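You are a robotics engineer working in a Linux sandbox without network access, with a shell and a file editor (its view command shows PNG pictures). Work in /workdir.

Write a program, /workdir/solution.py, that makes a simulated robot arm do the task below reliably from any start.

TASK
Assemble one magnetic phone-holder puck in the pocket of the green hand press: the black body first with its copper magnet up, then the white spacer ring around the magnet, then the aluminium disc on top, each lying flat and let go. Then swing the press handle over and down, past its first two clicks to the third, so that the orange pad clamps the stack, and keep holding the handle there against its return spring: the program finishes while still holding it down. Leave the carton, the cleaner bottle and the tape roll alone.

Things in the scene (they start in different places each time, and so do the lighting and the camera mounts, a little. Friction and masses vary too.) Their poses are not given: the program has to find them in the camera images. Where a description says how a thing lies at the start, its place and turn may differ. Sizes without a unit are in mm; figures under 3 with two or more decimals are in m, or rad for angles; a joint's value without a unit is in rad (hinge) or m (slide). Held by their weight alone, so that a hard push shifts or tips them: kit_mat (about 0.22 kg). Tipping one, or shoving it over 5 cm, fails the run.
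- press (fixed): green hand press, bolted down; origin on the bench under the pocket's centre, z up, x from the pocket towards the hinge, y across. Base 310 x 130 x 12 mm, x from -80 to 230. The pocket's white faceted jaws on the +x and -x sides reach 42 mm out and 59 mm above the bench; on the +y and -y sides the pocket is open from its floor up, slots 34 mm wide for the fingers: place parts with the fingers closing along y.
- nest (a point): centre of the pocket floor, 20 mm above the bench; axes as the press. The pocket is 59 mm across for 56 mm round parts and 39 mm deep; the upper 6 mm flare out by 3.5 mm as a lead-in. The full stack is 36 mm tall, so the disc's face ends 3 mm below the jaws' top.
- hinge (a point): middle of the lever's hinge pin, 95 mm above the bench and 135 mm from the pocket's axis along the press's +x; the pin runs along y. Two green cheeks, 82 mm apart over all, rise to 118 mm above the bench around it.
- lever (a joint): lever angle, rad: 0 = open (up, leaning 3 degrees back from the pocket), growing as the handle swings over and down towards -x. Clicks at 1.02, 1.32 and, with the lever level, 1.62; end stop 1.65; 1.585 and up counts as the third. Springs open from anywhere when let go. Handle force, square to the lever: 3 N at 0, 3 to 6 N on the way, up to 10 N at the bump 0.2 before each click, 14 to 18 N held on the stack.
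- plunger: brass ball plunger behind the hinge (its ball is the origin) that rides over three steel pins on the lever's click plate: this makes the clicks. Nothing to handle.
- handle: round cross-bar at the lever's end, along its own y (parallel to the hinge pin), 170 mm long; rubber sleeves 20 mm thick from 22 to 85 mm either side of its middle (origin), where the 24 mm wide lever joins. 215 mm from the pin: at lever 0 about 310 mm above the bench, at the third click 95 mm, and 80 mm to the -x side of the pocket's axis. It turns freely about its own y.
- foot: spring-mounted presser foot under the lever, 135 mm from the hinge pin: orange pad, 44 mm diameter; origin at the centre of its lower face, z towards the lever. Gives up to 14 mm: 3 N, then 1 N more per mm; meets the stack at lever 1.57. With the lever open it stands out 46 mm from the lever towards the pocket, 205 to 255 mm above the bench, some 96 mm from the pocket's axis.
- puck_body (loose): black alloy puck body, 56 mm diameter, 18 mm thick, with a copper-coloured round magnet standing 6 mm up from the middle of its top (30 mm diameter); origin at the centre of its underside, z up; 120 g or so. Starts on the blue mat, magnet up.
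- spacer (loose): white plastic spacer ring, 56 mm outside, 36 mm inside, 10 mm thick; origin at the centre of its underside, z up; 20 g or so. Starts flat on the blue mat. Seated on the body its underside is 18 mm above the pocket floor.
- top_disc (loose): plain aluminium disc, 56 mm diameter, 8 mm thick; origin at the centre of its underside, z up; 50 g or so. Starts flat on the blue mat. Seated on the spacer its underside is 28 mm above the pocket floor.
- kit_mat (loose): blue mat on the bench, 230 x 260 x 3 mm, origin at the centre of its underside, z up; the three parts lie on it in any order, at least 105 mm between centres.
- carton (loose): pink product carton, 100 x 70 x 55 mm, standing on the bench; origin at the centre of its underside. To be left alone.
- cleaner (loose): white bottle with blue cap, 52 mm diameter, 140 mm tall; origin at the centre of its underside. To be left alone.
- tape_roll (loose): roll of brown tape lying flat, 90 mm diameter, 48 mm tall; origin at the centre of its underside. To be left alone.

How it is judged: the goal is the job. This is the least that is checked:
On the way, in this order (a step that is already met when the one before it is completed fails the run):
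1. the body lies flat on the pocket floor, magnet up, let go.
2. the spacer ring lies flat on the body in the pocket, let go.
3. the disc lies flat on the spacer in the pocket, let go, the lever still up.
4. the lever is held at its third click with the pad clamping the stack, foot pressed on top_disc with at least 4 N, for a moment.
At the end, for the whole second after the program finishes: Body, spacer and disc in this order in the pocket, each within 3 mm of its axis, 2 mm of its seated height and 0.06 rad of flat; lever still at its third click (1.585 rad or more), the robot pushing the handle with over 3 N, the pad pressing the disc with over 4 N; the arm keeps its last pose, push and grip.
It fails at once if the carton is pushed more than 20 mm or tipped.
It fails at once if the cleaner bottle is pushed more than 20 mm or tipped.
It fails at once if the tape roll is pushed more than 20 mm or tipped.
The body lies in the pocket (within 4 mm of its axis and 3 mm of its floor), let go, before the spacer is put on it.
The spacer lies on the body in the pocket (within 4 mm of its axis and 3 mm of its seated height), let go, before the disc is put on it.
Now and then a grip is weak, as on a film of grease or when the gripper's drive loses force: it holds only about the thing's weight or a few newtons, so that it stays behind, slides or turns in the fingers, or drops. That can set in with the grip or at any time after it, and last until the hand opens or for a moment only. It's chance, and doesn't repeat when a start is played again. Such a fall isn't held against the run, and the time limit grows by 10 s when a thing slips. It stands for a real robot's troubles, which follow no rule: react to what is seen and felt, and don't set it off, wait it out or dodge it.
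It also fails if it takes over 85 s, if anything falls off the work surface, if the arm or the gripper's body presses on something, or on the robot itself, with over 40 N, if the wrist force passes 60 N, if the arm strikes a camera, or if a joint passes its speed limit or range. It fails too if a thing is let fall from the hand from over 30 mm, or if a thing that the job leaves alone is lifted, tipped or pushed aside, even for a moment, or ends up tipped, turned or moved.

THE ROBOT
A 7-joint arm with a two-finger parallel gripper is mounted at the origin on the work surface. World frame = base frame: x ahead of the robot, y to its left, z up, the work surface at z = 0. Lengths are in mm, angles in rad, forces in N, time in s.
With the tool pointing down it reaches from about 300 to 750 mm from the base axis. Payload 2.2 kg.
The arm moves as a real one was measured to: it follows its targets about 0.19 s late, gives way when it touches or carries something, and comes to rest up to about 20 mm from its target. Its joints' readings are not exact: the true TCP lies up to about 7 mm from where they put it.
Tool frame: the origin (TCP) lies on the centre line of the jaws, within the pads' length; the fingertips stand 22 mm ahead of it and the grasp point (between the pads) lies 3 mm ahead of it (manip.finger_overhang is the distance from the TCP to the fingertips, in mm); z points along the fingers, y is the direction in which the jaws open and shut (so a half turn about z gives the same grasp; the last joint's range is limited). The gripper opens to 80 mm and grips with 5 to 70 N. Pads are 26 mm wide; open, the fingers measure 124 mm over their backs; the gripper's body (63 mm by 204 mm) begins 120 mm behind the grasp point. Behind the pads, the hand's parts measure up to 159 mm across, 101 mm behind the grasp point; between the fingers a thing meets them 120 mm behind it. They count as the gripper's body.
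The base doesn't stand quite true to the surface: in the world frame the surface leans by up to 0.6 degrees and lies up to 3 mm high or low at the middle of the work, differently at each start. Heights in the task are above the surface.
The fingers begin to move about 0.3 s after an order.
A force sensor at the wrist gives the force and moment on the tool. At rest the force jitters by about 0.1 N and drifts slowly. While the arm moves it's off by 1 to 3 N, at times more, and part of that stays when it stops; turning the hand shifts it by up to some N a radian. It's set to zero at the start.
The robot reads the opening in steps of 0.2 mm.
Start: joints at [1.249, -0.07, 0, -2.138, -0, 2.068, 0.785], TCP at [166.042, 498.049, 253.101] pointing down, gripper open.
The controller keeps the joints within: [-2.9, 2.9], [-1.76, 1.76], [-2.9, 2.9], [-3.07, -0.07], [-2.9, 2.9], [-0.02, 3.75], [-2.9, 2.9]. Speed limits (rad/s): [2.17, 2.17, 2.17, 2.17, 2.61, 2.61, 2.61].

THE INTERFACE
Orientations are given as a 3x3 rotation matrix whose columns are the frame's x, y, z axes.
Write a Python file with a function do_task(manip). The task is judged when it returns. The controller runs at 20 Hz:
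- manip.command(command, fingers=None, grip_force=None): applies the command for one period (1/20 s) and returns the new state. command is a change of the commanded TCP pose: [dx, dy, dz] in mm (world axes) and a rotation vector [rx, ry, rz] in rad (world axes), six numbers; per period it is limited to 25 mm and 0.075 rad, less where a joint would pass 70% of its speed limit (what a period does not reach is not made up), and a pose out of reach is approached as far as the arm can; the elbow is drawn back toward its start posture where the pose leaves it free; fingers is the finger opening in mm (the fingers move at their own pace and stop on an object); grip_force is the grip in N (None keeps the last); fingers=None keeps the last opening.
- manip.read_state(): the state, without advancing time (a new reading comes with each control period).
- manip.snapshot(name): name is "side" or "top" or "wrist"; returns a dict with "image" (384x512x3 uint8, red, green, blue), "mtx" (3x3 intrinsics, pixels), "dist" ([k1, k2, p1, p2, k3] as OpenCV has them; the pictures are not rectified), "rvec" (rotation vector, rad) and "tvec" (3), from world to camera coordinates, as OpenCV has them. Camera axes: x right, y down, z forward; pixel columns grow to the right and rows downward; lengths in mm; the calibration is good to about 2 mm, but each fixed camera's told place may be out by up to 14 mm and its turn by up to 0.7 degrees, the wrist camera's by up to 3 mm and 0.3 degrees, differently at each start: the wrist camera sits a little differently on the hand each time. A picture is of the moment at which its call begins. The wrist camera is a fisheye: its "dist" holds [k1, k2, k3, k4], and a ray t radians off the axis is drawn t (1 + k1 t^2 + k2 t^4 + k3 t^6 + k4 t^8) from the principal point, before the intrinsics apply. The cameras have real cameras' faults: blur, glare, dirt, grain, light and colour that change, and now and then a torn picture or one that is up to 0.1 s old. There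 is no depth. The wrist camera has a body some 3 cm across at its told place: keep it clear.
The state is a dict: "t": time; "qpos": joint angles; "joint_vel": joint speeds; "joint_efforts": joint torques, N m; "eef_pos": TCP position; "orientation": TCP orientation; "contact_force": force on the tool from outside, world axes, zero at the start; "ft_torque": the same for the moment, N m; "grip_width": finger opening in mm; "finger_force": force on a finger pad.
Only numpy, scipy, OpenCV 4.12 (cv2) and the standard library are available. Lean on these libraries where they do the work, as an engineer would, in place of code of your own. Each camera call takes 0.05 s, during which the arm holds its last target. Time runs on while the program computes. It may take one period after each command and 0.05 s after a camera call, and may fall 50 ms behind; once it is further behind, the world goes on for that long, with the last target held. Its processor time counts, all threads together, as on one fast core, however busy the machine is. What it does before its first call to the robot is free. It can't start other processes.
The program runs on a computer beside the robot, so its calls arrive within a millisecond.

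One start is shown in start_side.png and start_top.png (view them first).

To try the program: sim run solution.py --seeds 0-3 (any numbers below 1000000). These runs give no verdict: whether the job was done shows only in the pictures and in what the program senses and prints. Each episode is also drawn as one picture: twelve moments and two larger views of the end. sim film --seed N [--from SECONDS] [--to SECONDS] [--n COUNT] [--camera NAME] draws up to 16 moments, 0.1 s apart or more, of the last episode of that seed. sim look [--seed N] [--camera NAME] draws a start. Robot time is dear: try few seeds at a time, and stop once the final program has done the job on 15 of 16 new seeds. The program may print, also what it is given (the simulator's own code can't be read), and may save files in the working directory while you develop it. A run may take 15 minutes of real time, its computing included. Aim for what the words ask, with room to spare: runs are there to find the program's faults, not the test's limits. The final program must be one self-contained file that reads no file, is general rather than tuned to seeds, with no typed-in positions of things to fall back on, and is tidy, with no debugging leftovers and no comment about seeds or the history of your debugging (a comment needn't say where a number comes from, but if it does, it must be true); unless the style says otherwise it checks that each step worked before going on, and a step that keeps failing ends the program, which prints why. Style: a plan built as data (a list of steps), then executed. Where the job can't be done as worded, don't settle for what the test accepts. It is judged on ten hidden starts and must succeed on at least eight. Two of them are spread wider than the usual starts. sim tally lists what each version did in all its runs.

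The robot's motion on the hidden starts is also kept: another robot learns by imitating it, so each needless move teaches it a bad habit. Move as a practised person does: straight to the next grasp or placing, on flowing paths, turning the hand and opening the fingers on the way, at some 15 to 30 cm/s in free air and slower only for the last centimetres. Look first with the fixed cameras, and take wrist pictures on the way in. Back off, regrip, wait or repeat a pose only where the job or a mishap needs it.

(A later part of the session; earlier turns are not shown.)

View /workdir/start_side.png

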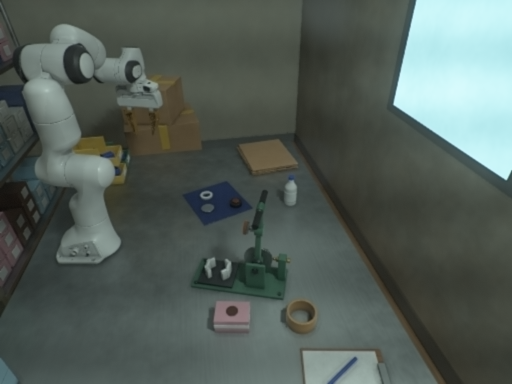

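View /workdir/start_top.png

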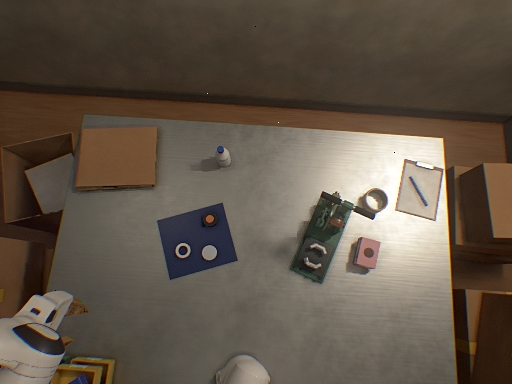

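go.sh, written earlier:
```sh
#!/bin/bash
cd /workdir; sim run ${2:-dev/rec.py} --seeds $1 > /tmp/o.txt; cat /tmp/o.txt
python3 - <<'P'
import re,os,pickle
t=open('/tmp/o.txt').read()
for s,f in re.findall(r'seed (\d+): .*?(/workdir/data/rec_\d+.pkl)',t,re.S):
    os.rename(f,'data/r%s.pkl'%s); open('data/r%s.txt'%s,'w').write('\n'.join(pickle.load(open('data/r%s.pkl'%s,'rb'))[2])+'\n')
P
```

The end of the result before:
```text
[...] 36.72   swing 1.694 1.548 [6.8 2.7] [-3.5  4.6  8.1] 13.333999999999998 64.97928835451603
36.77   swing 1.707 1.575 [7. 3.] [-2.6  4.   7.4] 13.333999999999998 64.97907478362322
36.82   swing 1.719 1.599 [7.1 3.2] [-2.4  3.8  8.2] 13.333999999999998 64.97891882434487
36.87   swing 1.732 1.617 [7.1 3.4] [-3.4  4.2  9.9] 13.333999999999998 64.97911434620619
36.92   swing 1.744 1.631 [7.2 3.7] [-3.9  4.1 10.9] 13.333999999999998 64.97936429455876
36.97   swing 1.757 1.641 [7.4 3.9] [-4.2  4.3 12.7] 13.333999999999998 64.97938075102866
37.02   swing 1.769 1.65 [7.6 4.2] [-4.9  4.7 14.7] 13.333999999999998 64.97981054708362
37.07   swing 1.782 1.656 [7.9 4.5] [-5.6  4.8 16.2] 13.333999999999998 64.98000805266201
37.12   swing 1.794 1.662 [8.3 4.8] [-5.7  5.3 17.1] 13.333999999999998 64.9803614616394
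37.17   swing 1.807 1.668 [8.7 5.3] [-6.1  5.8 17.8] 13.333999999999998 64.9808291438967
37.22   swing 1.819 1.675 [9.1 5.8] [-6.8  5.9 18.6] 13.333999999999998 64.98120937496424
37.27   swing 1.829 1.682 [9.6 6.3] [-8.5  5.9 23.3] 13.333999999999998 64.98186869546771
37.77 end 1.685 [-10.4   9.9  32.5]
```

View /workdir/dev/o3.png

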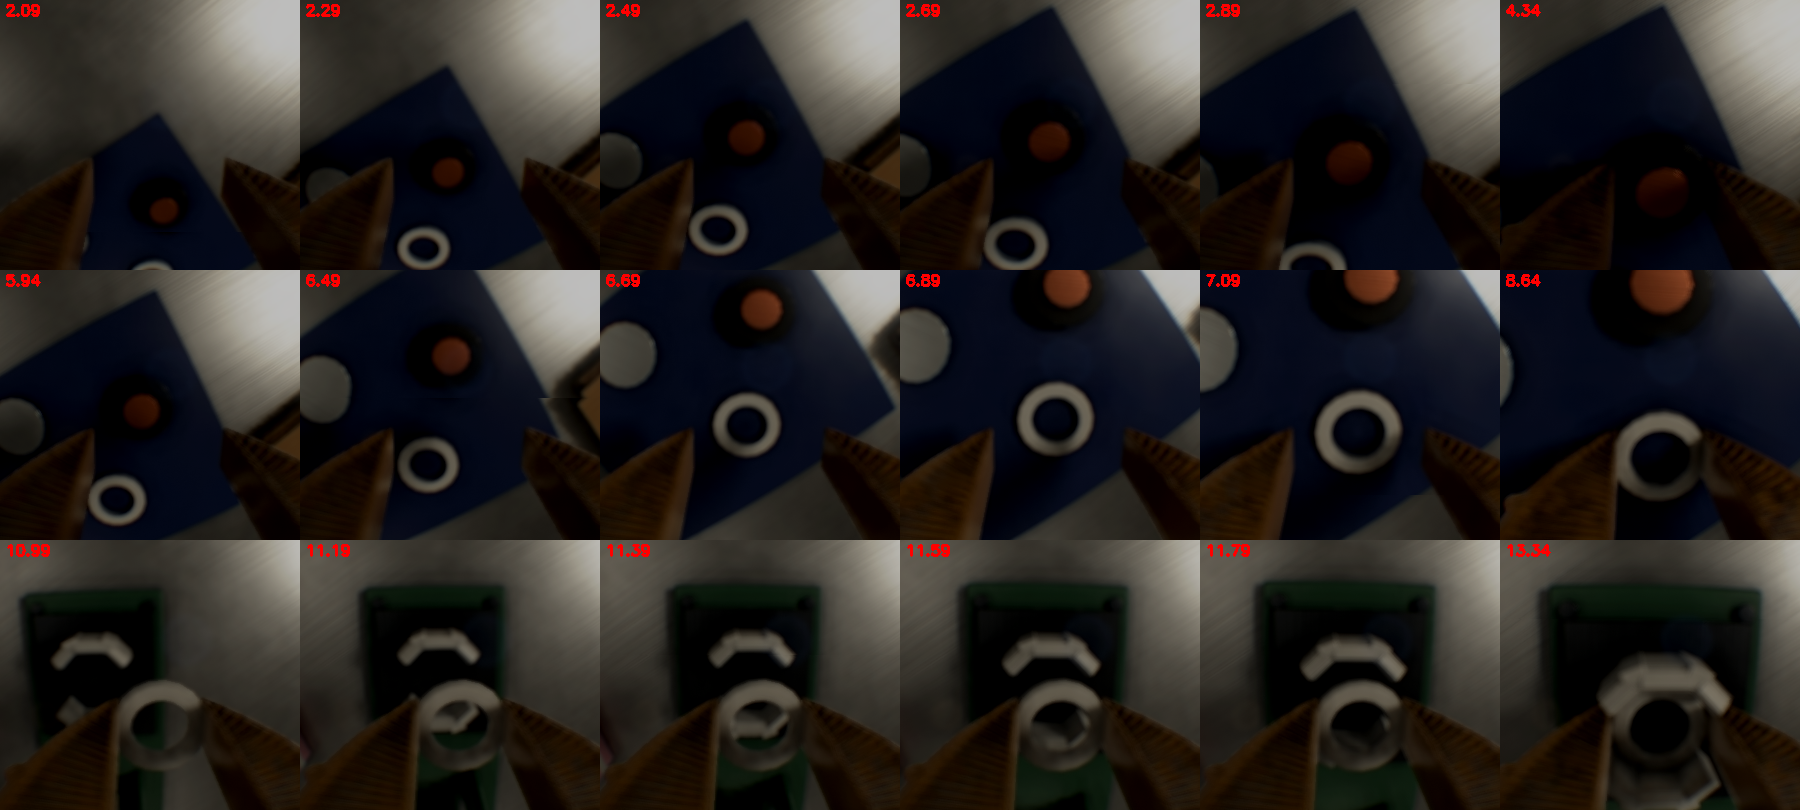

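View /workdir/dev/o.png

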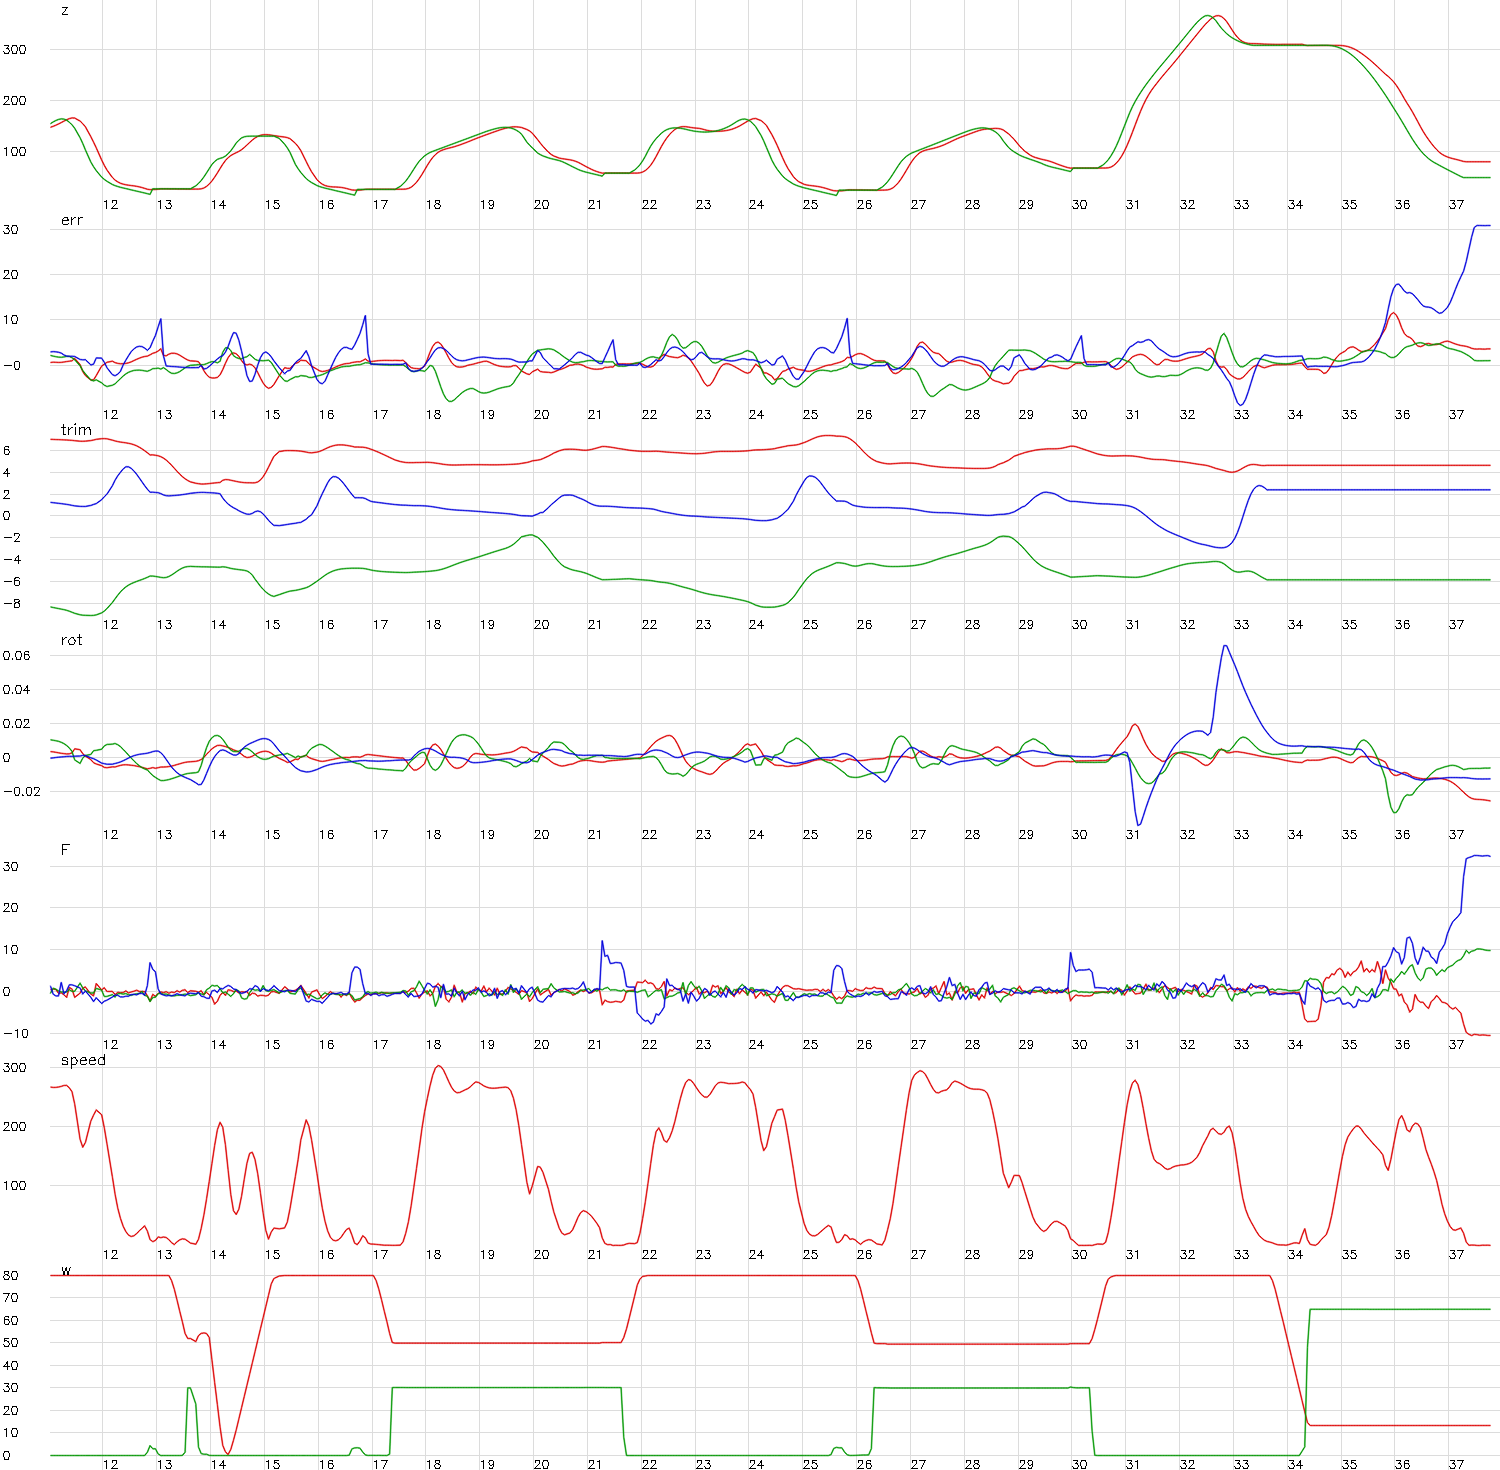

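```bash
cd /workdir; cat > dev/appr.py <<'E'
import pickle,sys,numpy as np,cv2
sys.path[:0]=['dev','.']
from plot import plot
import solution as S
ex=[];ey=[];ez=[];vz=[];ims=[];T=np.arange(-1.6,.9,.05)
for n in sys.argv[1:]:
    log,pics,lines=pickle.load(open('data/r%s.pkl'%n,'rb')); g=lambda k:np.array([s[k] for s in log]); t=g('t');P=g('eef_pos');A=g('aim')
    for l in lines:
        w=l.split(); t0=float(w[0])
        if w[1]=='touch':
            a=A[np.searchsorted(t,t0-.06)]; e=(np.array([np.interp(t0+T,t,c) for c in P.T]).T-a[:3])@S.about_z(a[3]-np.pi)
            ex.append(np.clip(e[:,0],-8,8));ey.append(np.clip(e[:,1],-8,8)); z=np.interp(t0+T,t,P[:,2]); ez.append(np.minimum(z-z[32],60)); vz.append(np.maximum(np.gradient(z,T),-120))
        if w[1]=='held': ims+=[p['image'][130:330,190:390,::-1] for _,st,p in pics if abs(st['t']-t0)<.02]
plot([(n,T,np.array(v[:7]).T) for n,v in (('x',ex),('y',ey),('z',ez),('vz',vz))],W=1200)
ims+=[ims[0]*0]*(-len(ims)%7); cv2.imwrite('dev/o2.png',np.vstack([np.hstack(ims[i:i+7]) for i in range(0,len(ims),7)]))
E
python3 dev/appr.py 5 3 4 2
```

View /workdir/dev/o.png

View /workdir/dev/o2.png

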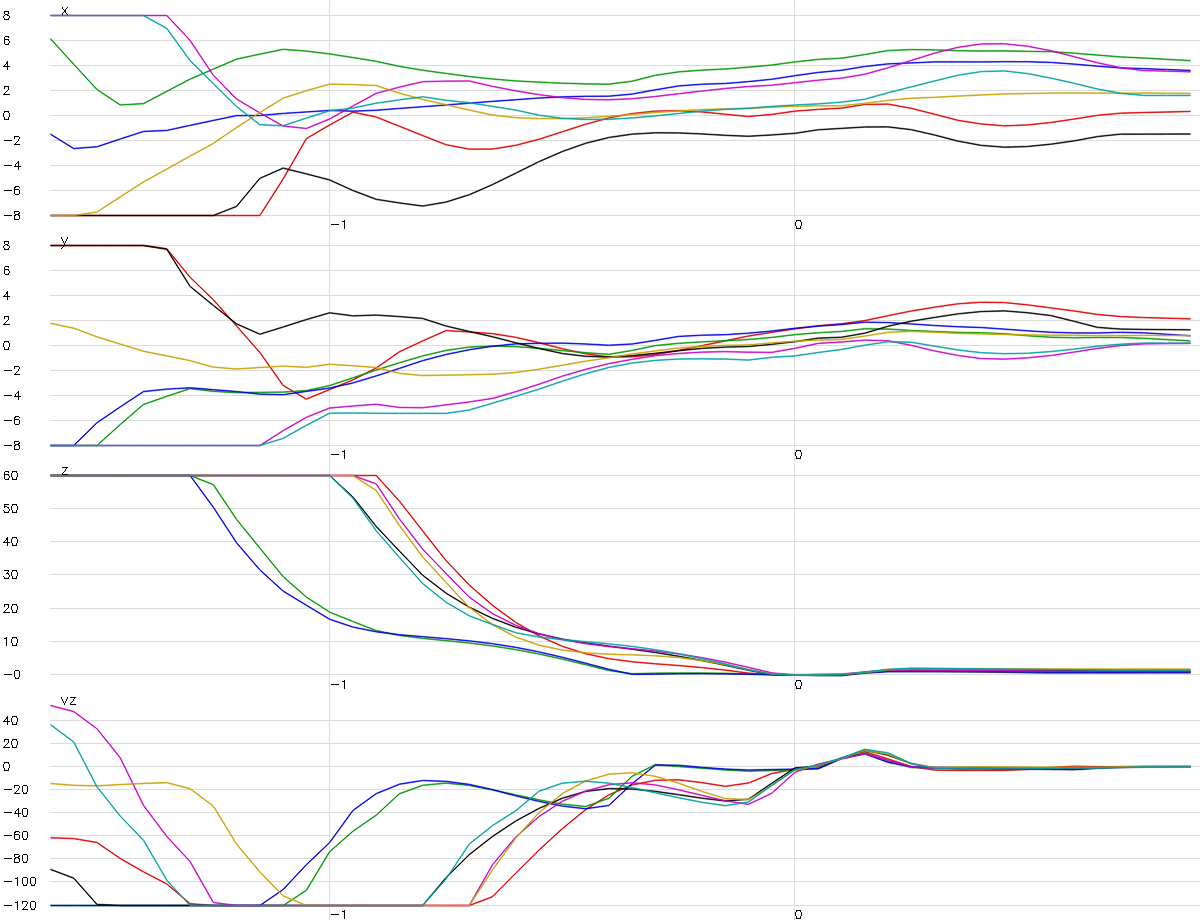

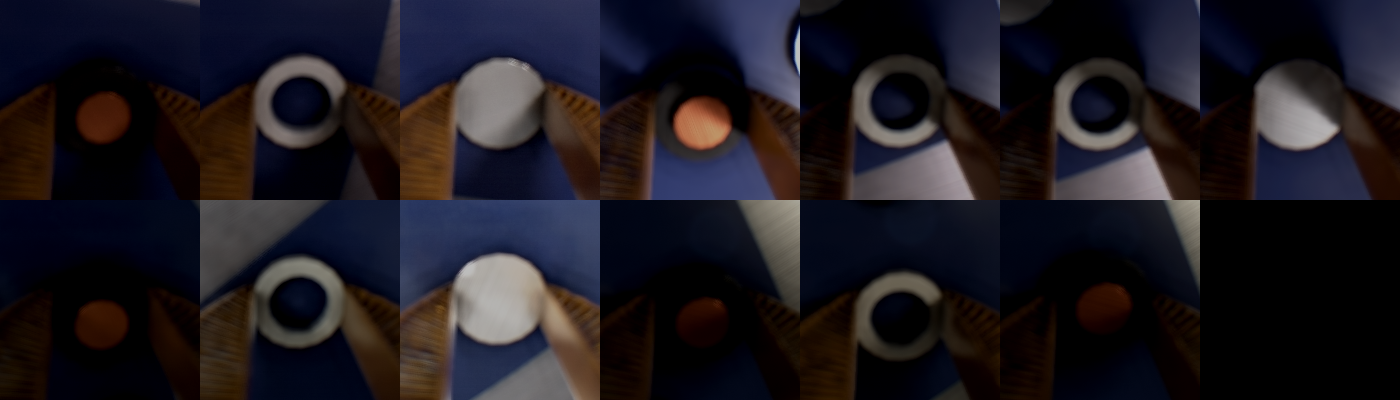

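```bash
cd /workdir; PYTHONPATH=dev python3 - <<'E'
from ed import *
rep("np.vstack([arc(28, 18, 0, 24), arc(15, 24, 0, 30)])","np.vstack([arc(28, 18, 0, 14), arc(15, 24, 0, 34)])")
rep("(0, 0), 0.8) + 15)","(0, 0), 0.8) + 8)")
rep("noise = 6 * np.median((xx + yy)[::3, ::3]) + 0.02","noise = 9 * np.percentile((xx + yy)[::3, ::3], 25) + 0.02")
rep("""    for point in avoid:
        scores[apart(grid(len(scores), step), point - origin) < 15] = 0""","""    for point, radius in avoid:
        scores[apart(grid(len(scores), step), point - origin) < radius] = 0""")
rep("weight = contrast / (contrast + 2.0) *","weight = contrast / (contrast + 0.3 + 0.25 * np.median(contrast)) *")
rep('''    def bearing(self, point):''','''    def colour(self, edges, origin, yaw):
        """The logarithm of the typical red, green and blue at a model's points."""
        return np.log(np.median(self.sample(self.project(placed(edges, origin, yaw)[0][None]))[0], axis=0) + 12)

    def bearing(self, point):''')
between("def sight_part","def sight_press",'''def shows_copper(picture, origin):
    """Whether the middle of a part lying here is much redder than its rim."""
    yaw = picture.bearing(origin)
    return (picture.colour(arc(6, 24, 0, 20), origin, yaw) - picture.colour(arc(24, 18, 0, 20), origin, yaw)) @ REDNESS > COPPER


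def sight_part(picture, part, guess, reach, height_doubt=0.01):
    """The centre of the part's underside if it lies flat within reach of guess, else None."""
    origin, score = match_edges(picture, part.edges, guess, picture.bearing(guess), reach)
    origin, _, share = fit_edges(picture, part.edges, origin, picture.bearing(origin), height_doubt)
    print("  part", part.name, origin.round(1), round(score, 2), round(share, 2), shows_copper(picture, origin))
    return origin if score > 0.5 and share > 0.5 and (part is not BODY or shows_copper(picture, origin)) else None


''')
between("    def colour(edges):","    return SPACER",'''    middle, ring, jaw, plate = (picture.colour(points, origin, yaw) for points in (
        arc(5, 47, 0, 20), arc(23, 45, 0, 20),
        line((-36, -12), (-36, 12), 57, 20), line((-56, -30), (-56, 30), POCKET_FLOOR, 20)))
    print("  stack", round((middle - jaw) @ [1, 0, -1], 2), round((ring.mean() - plate.mean()) / (jaw.mean() - plate.mean()), 2))
    if (middle - jaw) @ REDNESS < COPPER:
        return DISC
''')
rep("PART_WIDTH = 56.0\n","PART_WIDTH = 56.0\nREDNESS, COPPER = np.array([1.0, 0.0, -1.0]), 0.25  # log(red / blue) by which the magnet exceeds grey\n")
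rep("CLAMP_FORCE = 19.0","CLAMP_FORCE = 18.5")
rep("TOUCH_FORCE, JAM_FORCE, BUMP_FORCE = 3.5, 14.0, 25.0","TOUCH_FORCE, JAM_FORCE, BUMP_FORCE = 3.5, 14.0, 28.0")
rep("width - 8 < self.width","width - 11 < self.width")
rep("        self.trim += dt","        if np.linalg.norm(self.force) < TOUCH_FORCE + 1:\n            self.trim += dt")
rep("if np.linalg.norm(self.force) > BUMP_FORCE:","if np.linalg.norm(self.forces[-1]) > BUMP_FORCE:")
rep("""        for _ in self.follow(route):
            pass
""","""        for _ in self.follow(route):
            self.tare()
""")
rep('''    def tare(self):''','''    @property
    def pad_force(self):
        return self.state["finger_force"]

    def tare(self):''')
between("    def stop(self","    def grasp",'''    def stop(self, nudge=(0.0, 0.0, 0.0)):
        """Give up the lead that the aim has over the hand, then move it by a small nudge."""
        self.aim[:3] = self.position
        self.past = deque([np.r_[self.time, self.aim]], maxlen=12)
        self.speed = 0.0
        self.step(self.aim + np.r_[nudge, 0, 0])

''')
rep("""        if not self.holds(width):
            raise Mishap(f"the fingers shut to {self.width:.0f} mm, not {width:.0f} mm")
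        if not self.hold(0.2, lambda: self.state["finger_force"] > force / 2):
            self.release(width)
            raise Mishap("the grip is weak")
""","""        shut = self.width
        if not self.holds(width):
            self.release(width)
            raise Mishap(f"the fingers shut to {shut:.0f} mm instead of {width:.0f} mm")
        if not self.hold(0.2, lambda: self.pad_force > force / 2):
            self.release(width)
            raise Mishap("the grip is weak")
""")
rep("        others = [self.bottle, self.press[:3], *(spot for name, spot in self.spots.items() if name != part.name)]",
    "        others = [(self.bottle, 60), (self.press[:3], 6)]\n        others += [(spot, 40) for name, spot in self.spots.items() if name != part.name]")
between("        origin, score = max(matches","    # ---- parts",'''        origin, score = max(matches, key=lambda match: match[1] - 0.002 * abs(self.ground(match[0]) - match[0])[2])
        if score < 0.55:
            return None
        return origin if apart(origin, self.press) < 45 else sight_part(picture, part, self.ground(origin), 15)

''')
between("    def pick(self","    def underside",'''    def reach(self, part):
        """Come down around the part until the fingertips touch what it lies on."""
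        arm = self.arm
        if part.name not in self.spots or np.linalg.norm(arm.tips - self.spots[part.name]) < 9 and arm.width > PART_WIDTH:
            return
        arm.fingers = OPEN
        first = not self.homes
        guess = spot = self.spots[part.name]
        # In the pocket there is nothing to touch down on, and the jaws hide the part's rim.
        in_pocket = apart(spot, self.press) < 30
        low = guess + FINGER_TIP * UP
        route = Route(arm, [*self.way_to(guess), low + G["pickL"] * UP, low - (0 if in_pocket else 25) * UP],
                      self.grasping_yaw(part), creep=25)
        sightings = deque(maxlen=3)
        self.lost.add(part.name)
        for tick, remaining in enumerate(arm.follow(route)):
            aside, height = apart(arm.tips, spot), arm.tips[2] - spot[2]
            if remaining < 110 and (arm.pad_force > 1.0 or height < 12 and arm.force[2] > 1.5 * TOUCH_FORCE):
                break
            if height > 12:
                arm.tare()
            if aside < (150 if first else 70) and height > part.height + 8 and tick % 3 == 0 and not in_pocket:
                by_size = first and height < 100 and aside < 30
                picture = arm.look()
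                seen = sight_part(picture, part, level(spot, guess[2] - self.depth_error),
                                  45 if len(sightings) < 3 else 15, 8.0 if by_size else 0.01)
                if seen is not None:
                    sightings.append(seen + self.depth_error * UP)
                    spot = self.spots[part.name] = np.median(sightings, axis=0)
                    route.shift[:2] = (spot - guess)[:2]
            if not sightings and not in_pocket and height < part.height + 10 and remaining < 60:
                raise Mishap(f"the {part.name} is not where it was")
            clearance = arm.aim[2] - FINGER_TIP - spot[2]
            route.limit = CREEP + EASING * max(clearance - (8 if first else 5), 0)
            if (aside > 8 or len(sightings) < 2) and height > part.height + 4:
                route.limit = min(route.limit, max(15.0, 3 * EASING * (clearance - part.height - 6)))
            route.limit += 3 * max(aside - 20, 0) + (CRUISE if remaining > 150 else 0)
        else:
            if not in_pocket:
                raise Mishap(f"the fingers felt nothing beside the {part.name}")
        print("touch", part.name, (arm.tips - spot).round(1), spot.round(1))
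        if height > part.height + 2:
            arm.stop(3 * UP)
            raise Mishap(f"a finger came down on the {part.name} or on something beside it")
        if sightings:  # the felt height says where along the line of sight the part is
            ray = picture.centre - spot
            spot = spot + ray * height / ray[2]
        if first:  # the top camera's error is much the same all over the bench
            self.press[:3] += spot - guess
            self.bottle = self.bottle + spot - guess
            self.spots = {name: other + spot - guess for name, other in self.spots.items()}
        self.homes.setdefault(part.name, spot)
        self.spots[part.name] = level(spot, arm.tips[2])
        self.lost.remove(part.name)
        arm.stop(level(np.clip(spot - arm.tips, -4, 4), 1.5))

    def grip(self, part):
        """Close the fingers on the part and see how it sits in them."""
        if part.name not in self.spots:
            return
        arm = self.arm
        try:
            arm.grasp(PART_WIDTH, PART_GRIP)
        except Mishap:
            if arm.shut_on_nothing:
                self.lost.add(part.name)
            raise
        expected = level(arm.tips, self.spots[part.name][2] - self.depth_error)
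        seen = sight_part(arm.look(), part, expected, 8)
        self.held_at = arm.axes.T @ ((expected if seen is None else seen) - arm.position)
        print("held", self.held_at.round(1), arm.width, arm.state["finger_force"])

''')
between("        try:\n            arm.grasp(PART","        expected = level",'''        arm.grasp(PART_GRIP)
        if not arm.holds(PART_WIDTH):
            self.lost.add(part.name)
            raise Mishap(f"the fingers shut to {arm.width:.0f} mm, so not on the {part.name}")
''')
between("    def grasp(self","    def release",'''    def grasp(self, force):
        """Close the fingers and wait until they have come to rest."""
        self.fingers, self.grip = 0.0, force
        self.hold(0.4)
        before = np.inf
        while before - self.width > 0.9:
            before = self.width
            self.step(self.aim)

''')
rep("        self.picked_from = None  # the spot on the mat that the latest part came from\n","        self.homes = {}  # part name -> the spot on the mat it was first taken from\n")
rep("spot = self.picked_from[1]","spot = self.homes[part.name]")
rep("""        planned = self.seated_pose(part)
""","""        taken_at, taken_from = arm.aim.copy(), self.spots[part.name]
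        planned = self.seated_pose(part)
""")
rep("""            arriving = remaining < depth + 130 and aside < 60
            if (not arriving or height > 6) and np.linalg.norm(arm.force) < 4:
""","""            if route.length - remaining < 20 and arm.pad_force < PART_GRIP / 3:
                arm.fingers = OPEN
                arm.travel(Route(arm, [(arm.aim + taken_at)[:3] / 2, taken_at[:3]], taken_at[3], creep=0))
                arm.release(PART_WIDTH)
                self.spots[part.name] = taken_from
                raise Mishap("the grip went weak")
            arriving = remaining < depth + 130 and aside < 60
            if not arriving or height > 6 and np.linalg.norm(arm.force) < TOUCH_FORCE:
""")
rep("arm.stop(rise=3.0)\n        if gap","arm.stop(3 * UP)\n        if gap")
between("        arm.travel(Route(arm, points, *goal","    def turn_lever",'''        for remaining in arm.follow(Route(arm, points, *goal[3:], turning=(0.15, 0.85), creep=0)):
            arm.tare()
            if remaining < 200:
                arm.fingers = 64.0
        arm.fingers = 0.0
        arm.hold(0.2)
        arm.tare()
        arm.trimming = False
        arm.grasp(HANDLE_GRIP)
        print("handle", arm.width, arm.force.round(1))
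        if not arm.holds(HANDLE_WIDTH) or arm.pad_force < HANDLE_GRIP / 3:
            arm.release(50)
            raise Mishap("the fingers have no firm hold of the handle")

''')
rep("relief += 3.0 * PERIOD","relief += 4.0 * PERIOD")
between("            wanted = min(np.interp(self.lever_angle()","            rate = min(rate + 2.0 * PERIOD, wanted)",'''            clamping = np.clip(0.025 * (CLAMP_FORCE + 3.5 - arm.force[2]), 0.08, 0.25)
            wanted = np.interp(self.lever_angle(), [1.15, 1.55], [0.9, clamping])
''')
rep("""            arm.hold(0.5)
""","""            for _ in range(8):
                self.turn_lever(lever, relief)
""")
rep("""            if not arm.holds(HANDLE_WIDTH) or self.lever_angle() > THIRD_CLICK + 0.15:
                trouble = "the handle slipped in the fingers"
            elif np.linalg.norm(arm.force) > 1.4 * BUMP_FORCE:""","""            if not arm.holds(HANDLE_WIDTH) or self.lever_angle() > THIRD_CLICK + 0.15:
                trouble = "the handle slipped in the fingers"
            elif np.linalg.norm(arm.force) > 2 * CLAMP_FORCE:""")
rep("""        Step(f"pick up the {part.name}", Job.pick, (part,), 1),
        Step(f"seat the {part.name}", Job.place, (part,), 2))),""","""        Step(f"reach for the {part.name}", Job.reach, (part,), 1),
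        Step(f"grip the {part.name}", Job.grip, (part,), 2),
        Step(f"seat the {part.name}", Job.place, (part,), 3))),""")
save()
E
cat > dev/vtest.py <<'E'
import pickle,sys,numpy as np,cv2
sys.path[:0]=['dev','.']
import solution as S
np.set_printoptions(precision=2,suppress=True,linewidth=170); out=[]; S.print=lambda*a:out.append(a)
PN={p.name:p for p in S.PARTS}
for n in sys.argv[1:]:
    log,pics,lines=pickle.load(open('data/r%s.pkl'%n,'rb')); R={k:[] for k in PN}; neg=[]; pr=[]
    for l in lines:
        w=l.replace('[',' ').replace(']',' ').split(); t0=float(w[0])
        if w[1] not in('part','press'): continue
        c=[p for nm,st,p in pics if nm=='wrist' and abs(st['t']-t0)<.06]
        if not c: continue
        P=S.Picture(c[0])
        if w[1]=='press':
            o=np.array(w[2:6],float); S.sight_press(P,o[:3]+[4,-4,2],o[3]+.02,20); pr.append(np.r_[out[-1][1]-o[:3],out[-1][3:5]]); continue
        o=np.array(w[3:6],float); S.sight_part(P,PN[w[2]],o+[3,3,0],8 if P.centre[2]<210 else 45); a=out[-1]
        cu=(P.colour(S.arc(6,24,0,20),a[2],P.bearing(o))-P.colour(S.arc(24,18,0,20),a[2],P.bearing(o)))@S.REDNESS
        R[w[2]].append([S.apart(a[2],o),a[3],a[4],cu])
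        S.sight_part(P,PN[w[2]],o+S.about_z(P.bearing(o))@[-60,0,0],15); neg.append(out[-1][3])
    print(n,*['%s dev %.1f score %.2f share %.2f cu %.2f..%.2f |'%(k,np.max(v,0)[0],*np.min(v,0)[1:],np.max(v,0)[3]) for k,v in R.items() if v],'neg %.2f'%max(neg),'press',np.abs(pr).max(0)[:3],np.min(pr,0)[3:])
E
python3 dev/vtest.py A B 2 3 4 5; python3 dev/tops.py | cut -c1-200 | awk '{print $1,$2,$(NF-3),$(NF-2),$(NF-1),$NF}' | column -c 200; python3 dev/fake.py | tail -4
```

```text
A body dev 0.3 score 0.80 share 0.81 cu 0.33..1.00 | spacer dev 0.1 score 0.82 share 0.74 cu -0.77..0.78 | disc dev 0.6 score 0.65 share 0.89 cu -0.09..-0.02 | neg 0.20 press [0.4 0.3 3.5] [0.86 0.86]
B body dev 1.0 score 0.73 share 0.83 cu 1.00..1.54 | spacer dev 0.3 score 0.69 share 0.72 cu -0.76..1.01 | disc dev 0.6 score 0.65 share 0.82 cu -0.05..0.09 | neg 0.23 press [0.4 0.3 3.3] [0.82 0.88]
2 body dev 1.0 score 0.73 share 0.79 cu -1.03..1.59 | spacer dev 54.5 score 0.25 share 0.50 cu -0.38..1.56 | neg 0.35 press [0.1 0.1 0.6] [0.7  0.79]
3 body dev 0.7 score 0.80 share 0.92 cu 0.62..1.45 | spacer dev 0.2 score 0.65 share 0.87 cu -0.79..-0.12 | disc dev 0.1 score 0.76 share 0.84 cu -0.05..0.05 | neg 0.41 press [1.  0.9 2. ] [0.78 0.55]
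4 body dev 0.7 score 0.66 share 0.65 cu 1.52..1.65 | spacer dev 0.0 score 0.76 share 0.93 cu -1.25..-0.23 | disc dev 0.2 score 0.75 share 0.82 cu -0.15..0.00 | neg 0.24 press [0.1 0.1 0.1] [0.69 0.88]
5 body dev 0.3 score 0.79 share 0.75 cu 1.24..1.53 | spacer dev 0.1 score 0.76 share 0.74 cu -1.24..-1.05 | disc dev 0.0 score 0.79 share 0.89 cu -0.20..0.01 | neg 0.17 press [0.1 0.1 0.4] [0.82 0.86]
3.8499999999999943 touch body [ 3.4  3.2 -1.2] [492.5 290.8   3. ]
3.8499999999999943 FAIL
bash: column: command not found
```

```bash
cd /workdir; PYTHONPATH=dev python3 - <<'E'
from ed import *
between("def shows_copper","def sight_part",'''def shows_magnet(picture, origin):
    """Whether a part lying here has much more red in its middle than on its rim."""
    middle, rim = (picture.colour(points, origin, picture.bearing(origin)) for points in (arc(6, 24, 0, 20), arc(24, 18, 0, 20)))
    return middle[0] - rim[0] > 0.2


''')
rep(", shows_copper(picture, origin))\n",", shows_magnet(picture, origin))\n")
rep("or shows_copper(picture, origin))","or shows_magnet(picture, origin))")
rep("REDNESS, COPPER = np.array([1.0, 0.0, -1.0]), 0.25  # log(red / blue) by which the magnet exceeds grey\n","")
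rep("(middle - jaw) @ REDNESS < COPPER:","(middle - jaw) @ [1, 0, -1] < 0.3:  # no copper")
save()
E
sed -i 's/S.Picture=lambda s:None;/S.Picture=lambda s:type("P",(),dict(centre=f.pos+f.st["orientation"]@[76,-17,-163]));/' dev/fake.py; python3 dev/fake.py | tail -3; python3 dev/tops.py | awk '{print $1,$(NF-3),$(NF-2),$(NF-1),$NF}' | tr '\n' ';'; dev/go.sh 2,3,6,7
```

```text
26.50000000000024 handle 16 [-0.  -0.3 -0.2]
29.95000000000029 end 1.673 [-0.3 -0.1 22.6]
29.95000000000029 Done at 30.0 s: holding the handle down with 23 N.
0 -0.598 0.75 0.89 0.9;1 -0.166 0.76 0.91 0.95;2 -0.565 0.69 0.84 0.76;3 -0.333 0.73 0.92 0.79;4 -0.578 0.74 0.93 0.96;5 -0.469 0.71 0.88 0.55;6 -0.421 0.71 0.87 0.91;7 -0.488 0.71 0.81 0.85;8 -0.251 0.75 0.96 0.97;9 -0.253 0.75 0.91 0.89;10 -0.539 0.72 0.87 0.91;11 -0.588 0.74 0.93 0.94;12 -0.52 0.75 0.89 0.9;13 -0.483 0.74 0.79 0.86;14 -0.206 0.74 0.87 0.91;15 -0.578 0.73 0.87 0.91;seed 2: ran (37.13 s, 0.23 s of it while the program computed)
  peaks (forces smoothed over 0.04 s; joint_speed as a share of its limit): {'wrist_N': 21.1, 'joint_speed': 0.58}
  printed:
    3.67 touch body [-0.4  2.   2.7] [578.8 332.3   5.5]
    4.42 held [-0.2  2.5 22.9] 53.11 30.042613044788595
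    9.18 seat body [ 0.3 -0.3  6. ] [ 449.14 -239.74   -1.02   -0.53]
    13.68 touch spacer [ 1.3 -2.9  0.2] [646.7 256.2   8.2]
    14.43 held [ 1.5  3.5 29.6] 49.494 30.00253119156696
    14.97 15.0 s, seat the spacer: the grip went weak
    15.68 held [-0.1  3.5 29.9] 49.72 30.087692168550006
    19.82 seat spacer [ 0.3  0.3 -4.5] [ 449.17 -239.38   -1.29   -0.54]
    24.12 touch disc [ 1.3 -1.3 -1.8] [534.7 217.2   8.2]
    24.88 held [ 2.4  3.2 25. ] 49.268 30.00357538690878
    28.38 seat disc [-0.8  0.6 -0.6] [ 449.17 -239.63   -1.29   -0.54]
    32.67 handle 13.333999999999998 [-6.4  3.7  2.3]
    35.83 end 1.661 [-2.4  4.1 19.2]
    35.83 Done at 35.8 s: holding the handle down with 19 N.
    /workdir/data/rec_1799228155683.pkl
seed 3: ran (34.77 s, 0.22 s of it while the program computed)
  peaks (forces smoothed over 0.04 s; joint_speed as a share of its limit): {'wrist_N': 24.6, 'joint_speed': 0.58}
  printed:
    3.67 touch body [-0.9  0.9  0.1] [401.3 272.8   1.5]
    4.42 held [ 0.8  2.6 23.1] 53.11 30.01007587314234
    8.37 seat body [-0.1  0.4 -0.5] [ 423.58 -105.04   -2.47   -0.31]
    12.72 touch spacer [ 2.5 -1.2  2.1] [485.  389.    1.6]
    13.47 held [ 3.2  2.6 22.8] 50.172000000000004 29.9861231424984
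    17.42 seat spacer [-0.6  0.6  0.2] [ 423.84 -104.74   -2.36   -0.31]
    21.67 touch disc [ 1.1 -0.8  0.5] [395.2 367.9   1.6]
    22.42 held [ 2.1  3.1 23.4] 49.268 30.003838688135147
    26.02 seat disc [-0.1  0.5 -0.2] [ 423.73 -104.54   -2.24   -0.31]
    30.32 handle 13.333999999999998 [-7.1  2.1  1.5]
    33.47 end 1.679 [-3.9  3.3 19.2]
    33.47 Done at 33.5 s: holding the handle down with 19 N.
    /workdir/data/rec_1799228146034.pkl
seed 6: ran (33.97 s, 0.47 s of it while the program computed)
  peaks (forces smoothed over 0.04 s; joint_speed as a share of its limit): {'wrist_N': 19.97, 'joint_speed': 0.58}
  printed:
    3.57 touch body [-1.4  0.8  4.3] [463.9 264.2   5. ]
    4.32 held [-1.6  3.5 22.8] 53.11 30.079327080659368
    8.57 seat body [ 0.6  0.  -1.5] [ 441.09 -194.65    6.86   -0.41]
    12.92 touch spacer [ 2.  -1.7  0.1] [572.2 281.3   9.3]
    13.67 held [ 3.   3.  21.5] 52.657999999999994 30.00070827507443
    17.52 seat spacer [-1.   0.4  0.1] [ 441.09 -194.94    6.94   -0.41]
    21.37 touch disc [ 1.7 -0.2 -0.5] [512.  141.3   9.3]
    22.12 held [ 1.6  3.3 21.8] 52.432 30.000546276569366
    25.17 seat disc [0.8 0.5 1.1] [ 440.94 -194.72    5.98   -0.41]
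    29.47 handle 16.046 [-1.8  0.7  0.8]
    32.47 end 1.64 [-2.5  4.6 18.9]
    32.47 Done at 32.5 s: holding the handle down with 19 N.
    /workdir/data/rec_1799228144896.pkl
seed 7: ran (34.06 s, 0.26 s of it while the program computed)
  peaks (forces smoothed over 0.04 s; joint_speed as a share of its limit): {'wrist_N': 20.64, 'joint_speed': 0.59}
  printed:
    3.51 touch body [0.3 0.8 5.6] [511.7 307.4   4.2]
    4.26 held [-0.3  1.8 22.8] 53.11 30.014063937083506
    8.01 seat body [0.7 0.7 0.2] [530.27  44.07   4.2   -0.47]
    11.96 touch spacer [ 1.3 -0.6  1.8] [494.7 442.1   9.8]
    12.71 held [ 3.8  1.7 23.5] 52.432 29.99819230986759
    13.26 13.3 s, seat the spacer: the grip went weak
    13.96 held [ 2.8  1.7 24.1] 49.494 30.369928503730534
    17.61 seat spacer [-0.4  0.   0.5] [530.36  43.99   3.83  -0.47]
    21.41 touch disc [ 1.5  0.2 -0.8] [422.8 354.9   9.8]
    22.16 held [-0.4  2.5 24. ] 49.494 30.007000558980508
    25.21 seat disc [ 0.1  0.5 -0.7] [530.68  43.57   3.83  -0.48]
    29.51 handle 13.333999999999998 [-7.5  1.3  1.9]
    32.76 end 1.668 [-4.5  0.7 20.2]
    32.76 Done at 32.8 s: holding the handle down with 20 N.
    /workdir/data/rec_1799228157189.pkl
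seed 2 drawn, picture: /workdir/pics/film_33_2.png
seed 3 drawn, picture: /workdir/pics/film_33_3.png
seed 6 drawn, picture: /workdir/pics/film_33_6.png
seed 7 drawn, picture: /workdir/pics/film_33_7.png
4 run
```

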